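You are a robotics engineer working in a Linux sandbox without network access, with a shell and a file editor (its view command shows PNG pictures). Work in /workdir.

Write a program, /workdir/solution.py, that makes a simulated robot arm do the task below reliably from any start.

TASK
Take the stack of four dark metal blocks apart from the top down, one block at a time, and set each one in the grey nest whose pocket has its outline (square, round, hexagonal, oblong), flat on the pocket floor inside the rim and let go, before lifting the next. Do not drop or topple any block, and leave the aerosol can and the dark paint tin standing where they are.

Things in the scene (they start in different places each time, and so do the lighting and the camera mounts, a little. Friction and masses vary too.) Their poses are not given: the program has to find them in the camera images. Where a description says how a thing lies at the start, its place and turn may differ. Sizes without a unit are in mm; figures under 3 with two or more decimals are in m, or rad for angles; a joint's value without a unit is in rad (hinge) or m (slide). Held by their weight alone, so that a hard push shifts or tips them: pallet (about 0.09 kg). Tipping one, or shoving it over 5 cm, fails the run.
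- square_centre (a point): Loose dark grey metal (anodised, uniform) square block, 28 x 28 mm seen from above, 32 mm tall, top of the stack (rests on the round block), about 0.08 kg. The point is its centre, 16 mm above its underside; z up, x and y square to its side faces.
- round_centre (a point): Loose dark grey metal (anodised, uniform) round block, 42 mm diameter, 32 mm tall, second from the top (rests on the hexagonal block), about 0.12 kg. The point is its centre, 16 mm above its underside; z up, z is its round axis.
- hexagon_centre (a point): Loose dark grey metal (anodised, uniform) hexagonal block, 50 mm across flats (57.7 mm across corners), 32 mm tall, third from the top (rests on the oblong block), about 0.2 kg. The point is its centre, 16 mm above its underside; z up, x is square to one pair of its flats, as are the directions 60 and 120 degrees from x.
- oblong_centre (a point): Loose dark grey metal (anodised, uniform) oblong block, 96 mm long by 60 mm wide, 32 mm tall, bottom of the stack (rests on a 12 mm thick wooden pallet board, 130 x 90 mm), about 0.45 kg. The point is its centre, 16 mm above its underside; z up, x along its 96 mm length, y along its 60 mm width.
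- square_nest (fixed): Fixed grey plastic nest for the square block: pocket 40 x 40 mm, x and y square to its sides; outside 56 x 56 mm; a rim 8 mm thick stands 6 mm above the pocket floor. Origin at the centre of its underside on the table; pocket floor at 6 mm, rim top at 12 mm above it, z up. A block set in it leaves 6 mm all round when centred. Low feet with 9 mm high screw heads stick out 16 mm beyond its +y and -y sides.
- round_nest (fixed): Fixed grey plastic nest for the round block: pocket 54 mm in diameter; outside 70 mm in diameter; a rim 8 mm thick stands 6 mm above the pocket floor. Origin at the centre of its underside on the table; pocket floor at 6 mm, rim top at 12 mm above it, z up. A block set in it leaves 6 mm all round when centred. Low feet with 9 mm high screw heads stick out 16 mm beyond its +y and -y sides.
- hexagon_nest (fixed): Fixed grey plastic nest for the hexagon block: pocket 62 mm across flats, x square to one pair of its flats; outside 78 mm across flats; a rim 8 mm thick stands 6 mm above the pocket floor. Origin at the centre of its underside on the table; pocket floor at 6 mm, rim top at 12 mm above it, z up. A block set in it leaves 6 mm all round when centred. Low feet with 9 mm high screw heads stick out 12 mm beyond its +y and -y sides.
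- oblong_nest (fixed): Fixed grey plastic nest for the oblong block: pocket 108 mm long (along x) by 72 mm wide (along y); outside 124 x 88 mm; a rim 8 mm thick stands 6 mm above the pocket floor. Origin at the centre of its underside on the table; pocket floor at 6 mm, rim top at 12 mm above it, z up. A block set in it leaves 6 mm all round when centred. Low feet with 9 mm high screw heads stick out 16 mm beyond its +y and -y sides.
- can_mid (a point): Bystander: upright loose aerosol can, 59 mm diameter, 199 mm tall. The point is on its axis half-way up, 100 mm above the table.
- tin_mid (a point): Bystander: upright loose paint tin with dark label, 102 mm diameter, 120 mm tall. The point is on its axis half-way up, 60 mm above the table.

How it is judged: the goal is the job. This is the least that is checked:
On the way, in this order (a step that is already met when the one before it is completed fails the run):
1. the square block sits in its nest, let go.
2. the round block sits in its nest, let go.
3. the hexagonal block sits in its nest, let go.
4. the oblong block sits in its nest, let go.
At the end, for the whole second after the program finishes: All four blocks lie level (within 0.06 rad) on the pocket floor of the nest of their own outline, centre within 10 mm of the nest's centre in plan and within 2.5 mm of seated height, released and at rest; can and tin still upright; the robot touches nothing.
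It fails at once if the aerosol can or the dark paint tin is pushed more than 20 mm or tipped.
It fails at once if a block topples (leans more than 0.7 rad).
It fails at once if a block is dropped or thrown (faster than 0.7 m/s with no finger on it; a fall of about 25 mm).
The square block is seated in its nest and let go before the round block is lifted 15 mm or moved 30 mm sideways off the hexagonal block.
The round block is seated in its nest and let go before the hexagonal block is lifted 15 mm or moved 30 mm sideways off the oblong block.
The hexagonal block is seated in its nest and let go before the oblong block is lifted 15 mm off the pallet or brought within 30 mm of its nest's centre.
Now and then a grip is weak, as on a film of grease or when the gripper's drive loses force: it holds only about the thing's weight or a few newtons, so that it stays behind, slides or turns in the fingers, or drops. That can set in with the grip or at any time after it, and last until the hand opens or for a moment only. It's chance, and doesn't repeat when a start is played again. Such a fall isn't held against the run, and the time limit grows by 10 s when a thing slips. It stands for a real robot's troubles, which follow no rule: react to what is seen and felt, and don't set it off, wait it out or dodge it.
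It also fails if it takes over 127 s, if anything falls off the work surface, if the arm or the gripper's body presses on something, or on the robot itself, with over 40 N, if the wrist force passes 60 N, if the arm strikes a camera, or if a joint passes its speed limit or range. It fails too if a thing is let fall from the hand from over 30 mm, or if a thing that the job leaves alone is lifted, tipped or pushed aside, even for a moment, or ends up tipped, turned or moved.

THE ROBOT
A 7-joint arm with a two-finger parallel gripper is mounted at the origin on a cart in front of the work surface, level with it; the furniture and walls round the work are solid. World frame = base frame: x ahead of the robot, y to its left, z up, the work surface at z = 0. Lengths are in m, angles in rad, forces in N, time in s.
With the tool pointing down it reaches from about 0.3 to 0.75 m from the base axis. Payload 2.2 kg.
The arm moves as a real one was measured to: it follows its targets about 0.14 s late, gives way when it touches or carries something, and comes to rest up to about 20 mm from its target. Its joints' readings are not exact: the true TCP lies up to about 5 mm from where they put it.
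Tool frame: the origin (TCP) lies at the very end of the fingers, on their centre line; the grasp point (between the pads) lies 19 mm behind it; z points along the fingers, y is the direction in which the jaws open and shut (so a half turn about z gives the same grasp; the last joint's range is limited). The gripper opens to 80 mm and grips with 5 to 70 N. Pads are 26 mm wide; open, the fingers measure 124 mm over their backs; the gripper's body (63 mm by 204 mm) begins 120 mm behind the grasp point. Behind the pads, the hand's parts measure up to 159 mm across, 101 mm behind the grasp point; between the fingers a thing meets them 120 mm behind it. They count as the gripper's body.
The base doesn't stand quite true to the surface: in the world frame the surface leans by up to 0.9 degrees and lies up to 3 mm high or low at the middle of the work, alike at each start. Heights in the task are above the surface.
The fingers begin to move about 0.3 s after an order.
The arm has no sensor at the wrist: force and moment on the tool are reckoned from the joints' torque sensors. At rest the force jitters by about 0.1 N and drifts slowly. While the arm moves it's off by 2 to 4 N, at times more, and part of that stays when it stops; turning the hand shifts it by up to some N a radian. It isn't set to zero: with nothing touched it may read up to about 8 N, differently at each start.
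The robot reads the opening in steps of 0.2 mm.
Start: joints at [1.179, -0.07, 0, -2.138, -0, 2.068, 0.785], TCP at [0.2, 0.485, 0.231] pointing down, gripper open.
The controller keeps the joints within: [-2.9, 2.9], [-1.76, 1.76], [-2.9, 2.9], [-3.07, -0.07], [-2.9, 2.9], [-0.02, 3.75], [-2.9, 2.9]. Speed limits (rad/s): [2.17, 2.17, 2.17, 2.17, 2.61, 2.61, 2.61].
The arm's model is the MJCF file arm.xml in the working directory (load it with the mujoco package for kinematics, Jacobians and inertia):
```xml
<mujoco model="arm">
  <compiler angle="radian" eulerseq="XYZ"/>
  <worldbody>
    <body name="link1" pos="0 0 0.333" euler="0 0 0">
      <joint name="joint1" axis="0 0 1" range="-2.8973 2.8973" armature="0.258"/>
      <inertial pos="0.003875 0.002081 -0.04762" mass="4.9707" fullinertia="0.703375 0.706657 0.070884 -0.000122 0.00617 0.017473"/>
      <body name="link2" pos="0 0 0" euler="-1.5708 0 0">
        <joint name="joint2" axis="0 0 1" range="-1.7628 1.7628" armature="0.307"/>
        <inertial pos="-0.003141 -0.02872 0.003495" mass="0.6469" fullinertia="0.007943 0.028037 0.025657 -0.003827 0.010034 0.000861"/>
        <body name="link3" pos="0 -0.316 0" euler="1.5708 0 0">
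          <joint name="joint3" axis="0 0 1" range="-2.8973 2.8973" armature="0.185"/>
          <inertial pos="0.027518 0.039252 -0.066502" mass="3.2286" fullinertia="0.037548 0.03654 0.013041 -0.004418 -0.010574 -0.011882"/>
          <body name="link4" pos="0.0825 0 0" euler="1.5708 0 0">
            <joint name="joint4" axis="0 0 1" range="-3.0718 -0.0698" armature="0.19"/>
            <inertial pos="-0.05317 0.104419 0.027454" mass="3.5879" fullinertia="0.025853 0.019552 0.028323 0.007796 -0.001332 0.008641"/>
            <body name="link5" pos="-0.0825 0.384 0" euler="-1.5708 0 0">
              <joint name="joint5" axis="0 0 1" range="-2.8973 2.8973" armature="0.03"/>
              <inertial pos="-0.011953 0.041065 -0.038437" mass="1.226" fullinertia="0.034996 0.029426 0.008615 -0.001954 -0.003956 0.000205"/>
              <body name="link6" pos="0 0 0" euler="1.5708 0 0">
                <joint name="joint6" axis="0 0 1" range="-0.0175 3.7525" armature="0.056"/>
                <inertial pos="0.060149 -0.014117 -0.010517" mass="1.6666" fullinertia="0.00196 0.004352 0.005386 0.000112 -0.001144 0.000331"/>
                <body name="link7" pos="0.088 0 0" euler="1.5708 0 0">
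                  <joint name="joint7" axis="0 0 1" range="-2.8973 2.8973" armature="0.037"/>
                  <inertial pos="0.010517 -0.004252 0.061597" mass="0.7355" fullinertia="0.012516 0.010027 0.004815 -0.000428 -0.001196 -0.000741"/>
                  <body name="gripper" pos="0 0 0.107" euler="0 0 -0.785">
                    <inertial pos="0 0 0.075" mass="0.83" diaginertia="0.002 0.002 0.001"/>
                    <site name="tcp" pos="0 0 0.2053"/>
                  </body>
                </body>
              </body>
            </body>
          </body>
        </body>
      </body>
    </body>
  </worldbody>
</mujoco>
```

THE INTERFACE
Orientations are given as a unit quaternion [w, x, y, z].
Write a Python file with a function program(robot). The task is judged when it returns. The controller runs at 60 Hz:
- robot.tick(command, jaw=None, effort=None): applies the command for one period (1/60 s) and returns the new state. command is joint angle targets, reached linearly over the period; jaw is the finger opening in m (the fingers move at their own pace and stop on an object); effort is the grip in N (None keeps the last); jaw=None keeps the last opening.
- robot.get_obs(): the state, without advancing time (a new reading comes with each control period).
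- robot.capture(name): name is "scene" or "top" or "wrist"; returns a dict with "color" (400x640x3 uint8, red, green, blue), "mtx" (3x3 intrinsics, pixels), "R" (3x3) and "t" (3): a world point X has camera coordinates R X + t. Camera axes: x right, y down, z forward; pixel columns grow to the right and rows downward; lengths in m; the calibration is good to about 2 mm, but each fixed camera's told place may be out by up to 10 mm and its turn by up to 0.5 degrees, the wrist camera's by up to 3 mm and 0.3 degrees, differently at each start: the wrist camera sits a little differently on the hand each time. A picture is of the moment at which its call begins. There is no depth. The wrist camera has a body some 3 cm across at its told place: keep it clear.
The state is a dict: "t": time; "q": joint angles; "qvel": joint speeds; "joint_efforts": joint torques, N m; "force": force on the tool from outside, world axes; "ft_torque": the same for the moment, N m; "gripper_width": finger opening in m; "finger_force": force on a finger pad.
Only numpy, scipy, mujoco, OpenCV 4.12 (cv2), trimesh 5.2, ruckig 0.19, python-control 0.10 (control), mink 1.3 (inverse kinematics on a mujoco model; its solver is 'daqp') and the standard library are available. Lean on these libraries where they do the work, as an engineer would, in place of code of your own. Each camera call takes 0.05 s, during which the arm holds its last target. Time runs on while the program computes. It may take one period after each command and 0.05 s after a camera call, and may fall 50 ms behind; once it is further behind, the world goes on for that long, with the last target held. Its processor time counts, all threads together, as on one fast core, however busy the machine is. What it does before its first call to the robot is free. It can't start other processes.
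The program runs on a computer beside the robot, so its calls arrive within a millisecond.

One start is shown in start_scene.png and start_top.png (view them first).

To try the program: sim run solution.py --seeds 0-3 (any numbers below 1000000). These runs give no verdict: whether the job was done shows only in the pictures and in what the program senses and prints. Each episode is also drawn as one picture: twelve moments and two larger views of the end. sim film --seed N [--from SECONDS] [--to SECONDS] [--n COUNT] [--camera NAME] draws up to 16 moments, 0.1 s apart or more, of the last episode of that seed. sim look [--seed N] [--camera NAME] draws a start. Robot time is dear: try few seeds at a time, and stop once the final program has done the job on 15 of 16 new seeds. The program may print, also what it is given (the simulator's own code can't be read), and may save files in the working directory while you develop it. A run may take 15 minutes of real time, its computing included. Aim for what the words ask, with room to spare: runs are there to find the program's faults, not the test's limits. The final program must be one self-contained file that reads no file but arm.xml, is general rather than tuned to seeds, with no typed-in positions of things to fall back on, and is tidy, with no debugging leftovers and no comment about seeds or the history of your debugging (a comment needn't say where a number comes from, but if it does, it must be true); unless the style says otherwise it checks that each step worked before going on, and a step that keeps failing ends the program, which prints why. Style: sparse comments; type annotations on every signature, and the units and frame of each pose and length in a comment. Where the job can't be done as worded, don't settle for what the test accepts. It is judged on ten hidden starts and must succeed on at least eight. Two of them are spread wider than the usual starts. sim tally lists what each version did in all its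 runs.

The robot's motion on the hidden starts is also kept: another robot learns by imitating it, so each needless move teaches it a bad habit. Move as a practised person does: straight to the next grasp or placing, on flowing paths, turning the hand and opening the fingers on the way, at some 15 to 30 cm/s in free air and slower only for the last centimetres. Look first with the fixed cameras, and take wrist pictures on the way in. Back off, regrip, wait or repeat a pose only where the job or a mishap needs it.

```bash
cd /workdir; ls -la; sim --help; nproc; python -V
```

View /workdir/start_scene.png

View /workdir/start_top.png

```text
total 864
drwxr-xr-x  3 agent agent   4096 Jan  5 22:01 .
drwxr-xr-x 23 root  root    4096 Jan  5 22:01 ..
-rw-r--r--  1 agent agent   2533 Jan  1  1970 arm.xml
drwxr-xr-x  2 agent agent   4096 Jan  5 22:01 pics
-rw-r--r--  1 agent agent 470400 Jan  1  1970 start_scene.png
-rw-r--r--  1 agent agent 393689 Jan  1  1970 start_top.png
usage: sim [-h] {run,look,film,tally} ...

positional arguments:
  {run,look,film,tally}

options:
  -h, --help            show this help message and exit
4
Python 3.13.15
```

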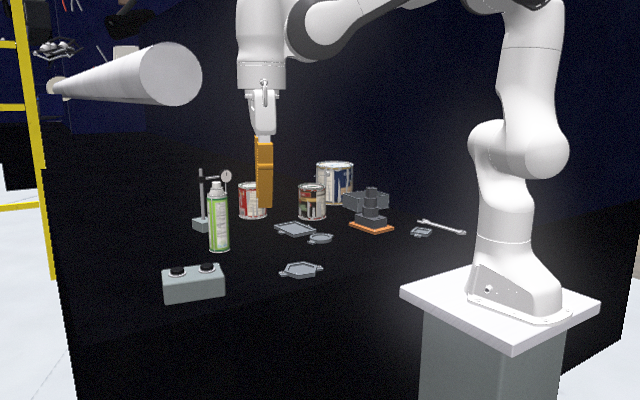

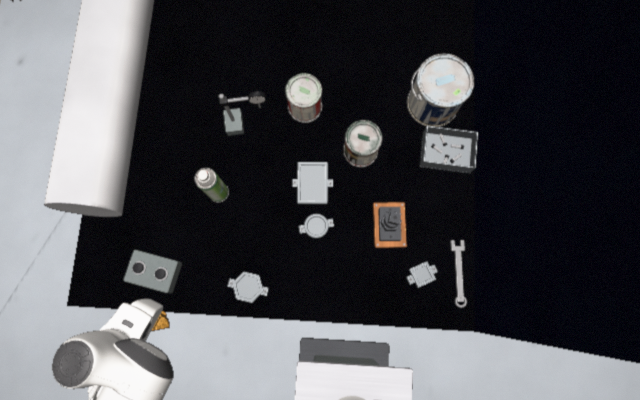

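```bash
cd /workdir; for c in run look film tally; do sim $c --help; done; ls pics; for s in 1 2 3 4 5 6; do sim look --seed $s --camera top; done; sim look --seed 1 --camera wrist; ls pics; pip list 2>/dev/null
```

```text
usage: sim run [-h] [--seeds SEEDS] [--film] program

positional arguments:
  program

options:
  -h, --help     show this help message and exit
  --seeds SEEDS
  --film
usage: sim look [-h] [--seed SEED] [--camera CAMERA]

options:
  -h, --help       show this help message and exit
  --seed SEED
  --camera CAMERA
usage: sim film [-h] [--seed SEED] [--from START] [--to STOP] [--n N]
                [--camera CAMERA]

options:
  -h, --help       show this help message and exit
  --seed SEED
  --from START
  --to STOP
  --n N
  --camera CAMERA
usage: sim tally [-h] [program]

positional arguments:
  program

options:
  -h, --help  show this help message and exit
picture: /workdir/pics/look_1.png
picture: /workdir/pics/look_2.png
picture: /workdir/pics/look_3.png
picture: /workdir/pics/look_4.png
picture: /workdir/pics/look_5.png
picture: /workdir/pics/look_6.png
picture: /workdir/pics/look_7.png
look_1.png
look_2.png
look_3.png
look_4.png
look_5.png
look_6.png
look_7.png
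```

```bash
cd /workdir; python -c "
import cv2,numpy as np
im=[cv2.imread(f'pics/look_{i}.png') for i in range(1,8)]
print([i.shape for i in im])
cv2.imwrite('m.png',np.vstack([np.hstack(im[i:i+2]) for i in (0,2,4)]))"
```

View /workdir/m.png

View /workdir/pics/look_7.png

```text
[(400, 640, 3), (400, 640, 3), (400, 640, 3), (400, 640, 3), (400, 640, 3), (400, 640, 3), (400, 640, 3)]
```

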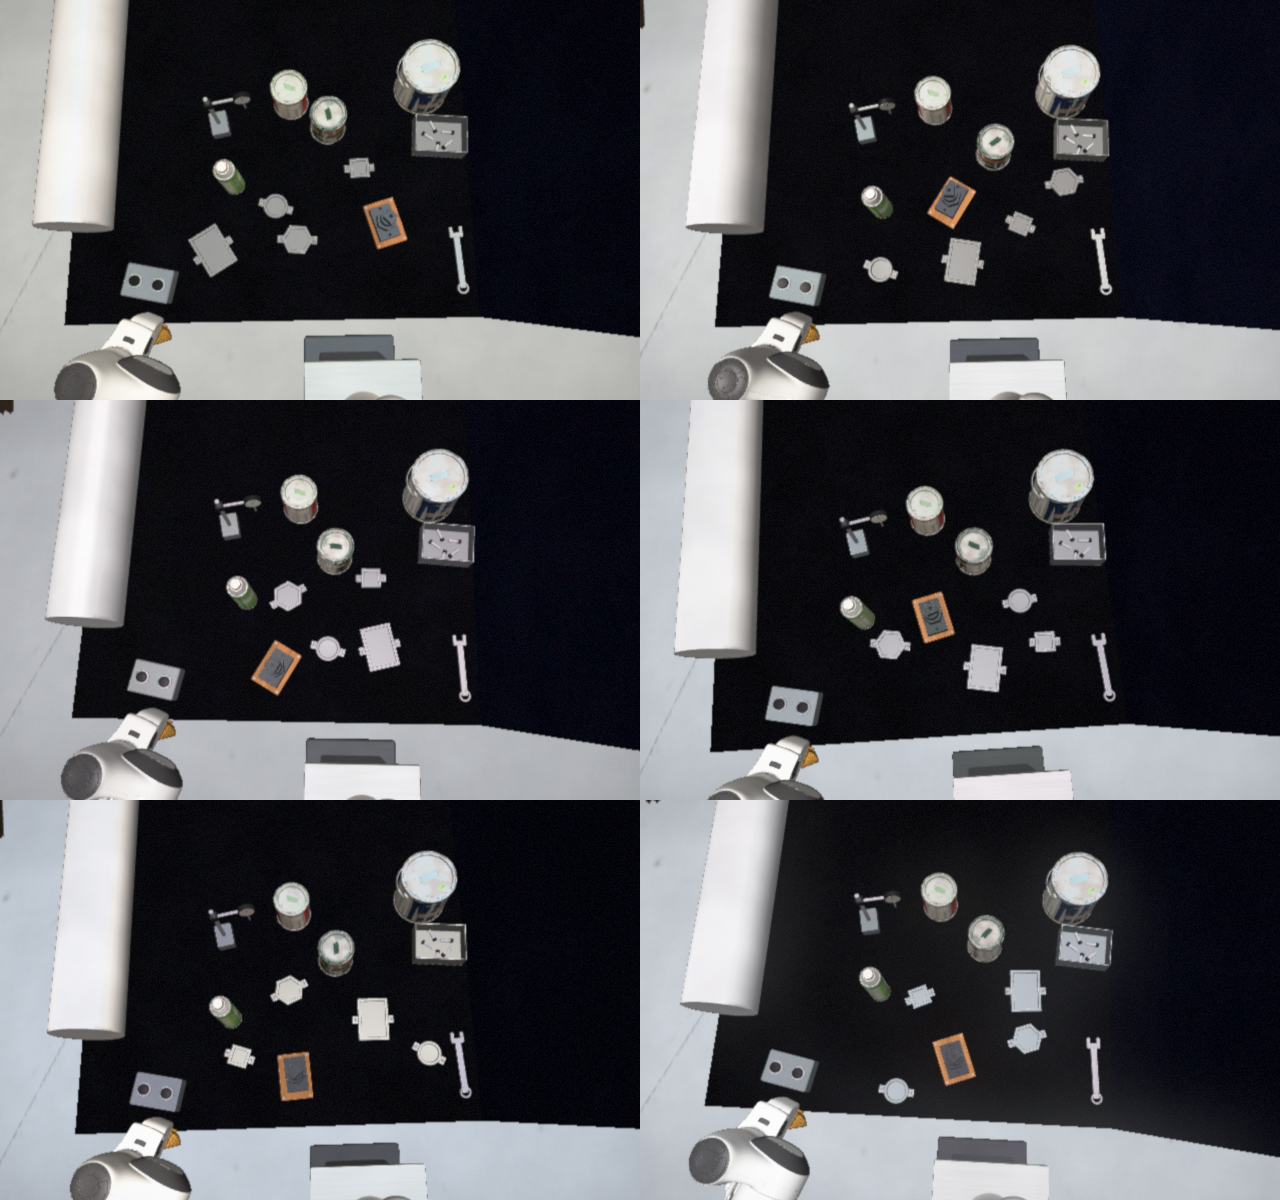

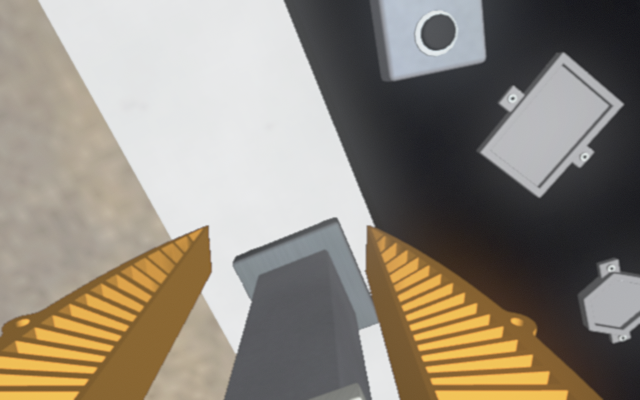

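```bash
cd /workdir; mkdir -p data; cat > grab.py <<'E'
import pickle,os,time,hashlib,numpy as np
def program(robot):
    d={n:robot.capture(n) for n in ("top","scene","wrist")}
    d['obs']=robot.get_obs()
    h=hashlib.md5(d['top']['t'].tobytes()).hexdigest()[:6]
    pickle.dump(d,open(f'data/start_{h}.pkl','wb'))
    print(h)
    np.set_printoptions(precision=4,suppress=True)
    for n in ("top","scene","wrist"):
        c=d[n];print(n,-c['R'].T@c['t'],c['mtx'][0],c['mtx'][1],c['R'][2])
    print(d['obs'])
E
time sim run grab.py --seeds 0-11; ls data pics
```

```text
seed 0: ran (1.45 s)
  peaks (forces smoothed over 0.04 s; joint_speed as a share of its limit): {'wrist_N': 0.03, 'joint_speed': 0.0}
  printed:
    6588cd
    top [0.3301 0.1337 1.3838] [483.6586   0.     323.2969] [  0.     483.6586 201.9775] [ 0.2097 -0.0088 -0.9777]
    scene [-0.5548  0.8412  0.4406] [442.507    0.     318.6454] [  0.     442.507  199.3068] [ 0.803  -0.5404 -0.2513]
    wrist [0.2414 0.5554 0.4167] [386.2668   0.     313.837 ] [  0.     386.2668 191.5643] [-0.105  -0.2542 -0.9614]
    {'t': 0.15, 'q': array([ 1.179 , -0.0702,  0.    , -2.1391, -0.    ,  2.0678,  0.785 ]), 'qvel': array([-0.001 , -0.0001,  0.0004, -0.0003,  0.0014,  0.0017, -0.0004]), 'joint_efforts': array([  0.8034, -29.0344,   0.7057,  23.4035,   0.8831,   2.0412,
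            -0.2226]), 'force': array([ 2.2448,  2.1177, -3.3411]), 'ft_torque': array([ 0.2501, -0.5164, -0.1452]), 'finger_force': 0.0, 'gripper_width': 0.080475}
seed 1: ran (1.45 s)
  peaks (forces smoothed over 0.04 s; joint_speed as a share of its limit): {'wrist_N': 0.03, 'joint_speed': 0.0}
  printed:
    c1a058
    top [0.3249 0.1244 1.3762] [483.6586   0.     323.2969] [  0.     483.6586 201.9775] [ 0.1861 -0.0107 -0.9825]
    scene [-0.5369  0.8607  0.4392] [442.507    0.     318.6454] [  0.     442.507  199.3068] [ 0.8151 -0.5222 -0.2507]
    wrist [0.2414 0.5554 0.4167] [386.2668   0.     313.837 ] [  0.     386.2668 191.5643] [-0.105  -0.2542 -0.9614]
    {'t': 0.15, 'q': array([ 1.179 , -0.0702, -0.    , -2.1391, -0.    ,  2.0678,  0.785 ]), 'qvel': array([-0.0002, -0.0013, -0.0008,  0.0007, -0.0007,  0.0006,  0.0008]), 'joint_efforts': array([  0.6878, -27.7261,   0.6225,  24.2308,   0.5358,   3.0861,
            -0.2412]), 'force': array([-0.2692, -3.6322, -0.8829]), 'ft_torque': array([-0.1555,  0.0598, -0.1742]), 'finger_force': 0.0, 'gripper_width': 0.080475}
seed 2: ran (1.45 s)
  peaks (forces smoothed over 0.04 s; joint_speed as a share of its limit): {'wrist_N': 0.03, 'joint_speed': 0.0}
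  printed:
    8c1bb6
    top [0.3148 0.1152 1.4096] [483.6586   0.     323.2969] [  0.     483.6586 201.9775] [ 0.2066 -0.003  -0.9784]
    scene [-0.5607  0.8441  0.4452] [442.507    0.     318.6454] [  0.     442.507  199.3068] [ 0.8085 -0.5299 -0.2562]
    wrist [0.2414 0.5554 0.4167] [386.2668   0.     313.837 ] [  0.     386.2668 191.5643] [-0.105  -0.2542 -0.9614]
    {'t': 0.15, 'q': array([ 1.179 , -0.0702,  0.    , -2.1391, -0.    ,  2.0678,  0.785 ]), 'qvel': array([ 0.0006, -0.0004,  0.0008, -0.0002, -0.0005, -0.0002,  0.    ]), 'joint_efforts': array([ -0.1055, -29.1371,  -0.167 ,  24.4369,   0.3255,   2.7474,
            -0.0793]), 'force': array([-0.2701, -0.0673, -3.2472]), 'ft_torque': array([ 0.1247,  0.2112, -0.0137]), 'finger_force': 0.0, 'gripper_width': 0.080475}
seed 3: ran (1.45 s)
  peaks (forces smoothed over 0.04 s; joint_speed as a share of its limit): {'wrist_N': 0.03, 'joint_speed': 0.0}
  printed:
    384290
    top [0.3296 0.115  1.4037] [483.6586   0.     323.2969] [  0.     483.6586 201.9775] [ 0.1928 -0.0059 -0.9812]
    scene [-0.5498  0.8567  0.4496] [442.507    0.     318.6454] [  0.     442.507  199.3068] [ 0.8159 -0.5242 -0.2441]
    wrist [0.2414 0.5554 0.4167] [386.2668   0.     313.837 ] [  0.     386.2668 191.5643] [-0.105  -0.2542 -0.9614]
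    {'t': 0.15, 'q': array([ 1.179 , -0.0702,  0.    , -2.1391,  0.    ,  2.0678,  0.785 ]), 'qvel': array([ 0.0004, -0.0003,  0.0012, -0.0006, -0.0005,  0.0003,  0.0002]), 'joint_efforts': array([  0.4444, -26.2332,   0.3769,  21.3299,   0.6502,   1.9321,
            -0.0991]), 'force': array([1.4412, 1.008 , 2.1616]), 'ft_torque': array([ 0.1528, -0.1353, -0.0254]), 'finger_force': 0.0, 'gripper_width': 0.080475}
seed 4: ran (1.45 s)
  peaks (forces smoothed over 0.04 s; joint_speed as a share of its limit): {'wrist_N': 0.03, 'joint_speed': 0.0}
  printed:
    e26a44
    top [0.3276 0.123  1.371 ] [483.6586   0.     323.2969] [  0.     483.6586 201.9775] [ 0.2126 -0.0147 -0.977 ]
    scene [-0.5442  0.8671  0.4642] [442.507    0.     318.6454] [  0.     442.507  199.3068] [ 0.8031 -0.5335 -0.2653]
    wrist [0.2414 0.5554 0.4167] [386.2668   0.     313.837 ] [  0.     386.2668 191.5643] [-0.105  -0.2542 -0.9614]
    {'t': 0.15, 'q': array([ 1.179 , -0.0702,  0.    , -2.1391, -0.    ,  2.0678,  0.785 ]), 'qvel': array([ 0.0013, -0.0009,  0.0006,  0.0004,  0.0005,  0.0008,  0.0009]), 'joint_efforts': array([ -1.8   , -28.0326,  -1.8553,  24.4331,  -0.3413,   3.3262,
            -0.3624]), 'force': array([-4.7549, -1.426 , -0.7785]), 'ft_torque': array([-0.1719,  0.7495, -0.2986]), 'finger_force': 0.0, 'gripper_width': 0.080475}
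seed 5: ran (1.45 s)
  peaks (forces smoothed over 0.04 s; joint_speed as a share of its limit): {'wrist_N': 0.03, 'joint_speed': 0.0}
  printed:
    ee2ef6
    top [0.3024 0.1221 1.4037] [483.6586   0.     323.2969] [  0.     483.6586 201.9775] [ 0.2189 -0.0116 -0.9757]
    scene [-0.5478  0.8717  0.4412] [442.507    0.     318.6454] [  0.     442.507  199.3068] [ 0.8198 -0.5253 -0.2282]
    wrist [0.2414 0.5554 0.4167] [386.2668   0.     313.837 ] [  0.     386.2668 191.5643] [-0.105  -0.2542 -0.9614]
    {'t': 0.15, 'q': array([ 1.179 , -0.0702, -0.    , -2.1391,  0.    ,  2.0678,  0.785 ]), 'qvel': array([-0.0001,  0.0007,  0.0013, -0.0003,  0.0001,  0.0003,  0.0004]), 'joint_efforts': array([ -0.2417, -28.1875,  -0.3263,  24.2716,   0.9683,   3.3415,
             0.3193]), 'force': array([-0.6269, -2.2591, -0.6363]), 'ft_torque': array([-0.628 ,  0.0005,  0.3996]), 'finger_force': 0.0, 'gripper_width': 0.080475}
seed 6: ran (1.45 s)
  peaks (forces smoothed over 0.04 s; joint_speed as a share of its limit): {'wrist_N': 0.03, 'joint_speed': 0.0}
  printed:
    4d7dc1
    top [0.3085 0.1052 1.4038] [483.6586   0.     323.2969] [  0.     483.6586 201.9775] [ 0.2023 -0.0032 -0.9793]
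    scene [-0.5361  0.8732  0.4658] [442.507    0.     318.6454] [  0.     442.507  199.3068] [ 0.8109 -0.5304 -0.2472]
    wrist [0.2414 0.5554 0.4167] [386.2668   0.     313.837 ] [  0.     386.2668 191.5643] [-0.105  -0.2542 -0.9614]
    {'t': 0.15, 'q': array([ 1.179 , -0.0702, -0.    , -2.1391,  0.    ,  2.0678,  0.785 ]), 'qvel': array([-0.0009,  0.0002, -0.0004,  0.    ,  0.0003, -0.0006,  0.0003]), 'joint_efforts': array([ -1.0551, -27.2138,  -1.1258,  21.6718,   0.4576,   1.6936,
             0.2123]), 'force': array([-0.0296,  3.4416,  0.1183]), 'ft_torque': array([0.461 , 0.0043, 0.2795]), 'finger_force': 0.0, 'gripper_width': 0.080475}
seed 7: ran (1.45 s)
  peaks (forces smoothed over 0.04 s; joint_speed as a share of its limit): {'wrist_N': 0.03, 'joint_speed': 0.0}
  printed:
    58c755
    top [0.3246 0.1325 1.3728] [483.6586   0.     323.2969] [  0.     483.6586 201.9775] [ 0.1959 -0.0349 -0.98  ]
    scene [-0.5691  0.851   0.4364] [442.507    0.     318.6454] [  0.     442.507  199.3068] [ 0.8153 -0.5325 -0.2275]
    wrist [0.2414 0.5554 0.4167] [386.2668   0.     313.837 ] [  0.     386.2668 191.5643] [-0.105  -0.2542 -0.9614]
    {'t': 0.15, 'q': array([ 1.179 , -0.0702, -0.    , -2.1391, -0.    ,  2.0678,  0.785 ]), 'qvel': array([ 0.0001, -0.0002, -0.0002,  0.0007,  0.    , -0.0003,  0.0005]), 'joint_efforts': array([  0.8379, -27.476 ,   0.7536,  23.4875,   0.8012,   2.8792,
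            -0.079 ]), 'force': array([ 0.783 , -2.3215, -0.1678]), 'ft_torque': array([-0.2579, -0.098 , -0.0082]), 'finger_force': 0.0, 'gripper_width': 0.080475}
seed 8: ran (1.45 s)
  peaks (forces smoothed over 0.04 s; joint_speed as a share of its limit): {'wrist_N': 0.03, 'joint_speed': 0.0}
  printed:
    6ca20d
    top [0.3025 0.1269 1.3987] [483.6586   0.     323.2969] [  0.     483.6586 201.9775] [ 0.2215 -0.0235 -0.9749]
    scene [-0.5676  0.8608  0.4588] [442.507    0.     318.6454] [  0.     442.507  199.3068] [ 0.8166 -0.5269 -0.2355]
    wrist [0.2414 0.5554 0.4167] [386.2668   0.     313.837 ] [  0.     386.2668 191.5643] [-0.105  -0.2542 -0.9614]
    {'t': 0.15, 'q': array([ 1.179 , -0.0702, -0.    , -2.1391, -0.    ,  2.0678,  0.785 ]), 'qvel': array([-0.0001,  0.0006,  0.001 , -0.0001, -0.0002,  0.0001,  0.0003]), 'joint_efforts': array([ -0.1114, -26.0763,  -0.1789,  22.1503,   0.4663,   2.5928,
             0.0071]), 'force': array([-0.7069, -1.4644,  2.5497]), 'ft_torque': array([-0.1212,  0.1952,  0.0774]), 'finger_force': 0.0, 'gripper_width': 0.080475}
seed 9: ran (1.45 s)
  peaks (forces smoothed over 0.04 s; joint_speed as a share of its limit): {'wrist_N': 0.03, 'joint_speed': 0.0}
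  printed:
    93e1af
    top [0.3017 0.1194 1.4045] [483.6586   0.     323.2969] [  0.     483.6586 201.9775] [ 0.2219  0.0054 -0.9751]
    scene [-0.5601  0.8752  0.4385] [442.507    0.     318.6454] [  0.     442.507  199.3068] [ 0.8    -0.5547 -0.2288]
    wrist [0.2414 0.5554 0.4167] [386.2668   0.     313.837 ] [  0.     386.2668 191.5643] [-0.105  -0.2542 -0.9614]
    {'t': 0.15, 'q': array([ 1.179 , -0.0702,  0.    , -2.1391, -0.    ,  2.0678,  0.785 ]), 'qvel': array([-0.0003,  0.0007,  0.0003, -0.0006,  0.001 , -0.0009, -0.0001]), 'joint_efforts': array([ -0.3961, -27.3936,  -0.4793,  23.1101,   0.5535,   2.5455,
            -0.0606]), 'force': array([-0.9986, -0.5152, -0.2426]), 'ft_torque': array([ 0.0198, -0.0424,  0.0101]), 'finger_force': 0.0, 'gripper_width': 0.080475}
seed 10: ran (1.45 s)
  peaks (forces smoothed over 0.04 s; joint_speed as a share of its limit): {'wrist_N': 0.03, 'joint_speed': 0.0}
  printed:
    501530
    top [0.3166 0.1156 1.4075] [483.6586   0.     323.2969] [  0.     483.6586 201.9775] [ 0.2029 -0.0184 -0.979 ]
    scene [-0.568   0.8659  0.4383] [442.507    0.     318.6454] [  0.     442.507  199.3068] [ 0.8133 -0.5295 -0.2412]
    wrist [0.2414 0.5554 0.4167] [386.2668   0.     313.837 ] [  0.     386.2668 191.5643] [-0.105  -0.2542 -0.9614]
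    {'t': 0.15, 'q': array([ 1.179 , -0.0702,  0.    , -2.1391, -0.    ,  2.0678,  0.785 ]), 'qvel': array([ 0.0002, -0.0009,  0.0004, -0.0005, -0.0011, -0.0003,  0.0011]), 'joint_efforts': array([ -0.7273, -27.3929,  -0.8265,  21.4036,   1.1757,   2.5227,
             0.5821]), 'force': array([1.7176, 4.7431, 2.661 ]), 'ft_torque': array([-0.8884, -0.0243,  0.6506]), 'finger_force': 0.0, 'gripper_width': 0.080475}
seed 11: ran (1.45 s)
  peaks (forces smoothed over 0.04 s; joint_speed as a share of its limit): {'wrist_N': 0.03, 'joint_speed': 0.0}
  printed:
    f76877
    top [0.3023 0.12   1.3759] [483.6586   0.     323.2969] [  0.     483.6586 201.9775] [ 0.2254 -0.0055 -0.9742]
    scene [-0.5681  0.8661  0.4583] [442.507    0.     318.6454] [  0.     442.507  199.3068] [ 0.8134 -0.5222 -0.2564]
    wrist [0.2414 0.5554 0.4167] [386.2668   0.     313.837 ] [  0.     386.2668 191.5643] [-0.105  -0.2542 -0.9614]
    {'t': 0.15, 'q': array([ 1.179 , -0.0702,  0.    , -2.1391, -0.    ,  2.0678,  0.785 ]), 'qvel': array([-0.0002, -0.0001, -0.0002, -0.0005, -0.0009,  0.0004,  0.0001]), 'joint_efforts': array([ -1.5265, -28.9405,  -1.6231,  23.9032,   0.5537,   2.7165,
             0.0514]), 'force': array([-2.0709,  1.9593, -2.4895]), 'ft_torque': array([-0.1661, -0.0292,  0.124 ]), 'finger_force': 0.0, 'gripper_width': 0.080475}
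12 run
data:
start_384290.pkl
start_4d7dc1.pkl
start_501530.pkl
start_58c755.pkl
start_6588cd.pkl
start_6ca20d.pkl
start_8c1bb6.pkl
start_93e1af.pkl
start_c1a058.pkl
start_e26a44.pkl
start_ee2ef6.pkl
start_f76877.pkl

pics:
look_1.png
look_2.png
look_3.png
look_4.png
look_5.png
look_6.png
look_7.png

real	0m8.820s
user	0m0.029s
sys	0m0.000s
```

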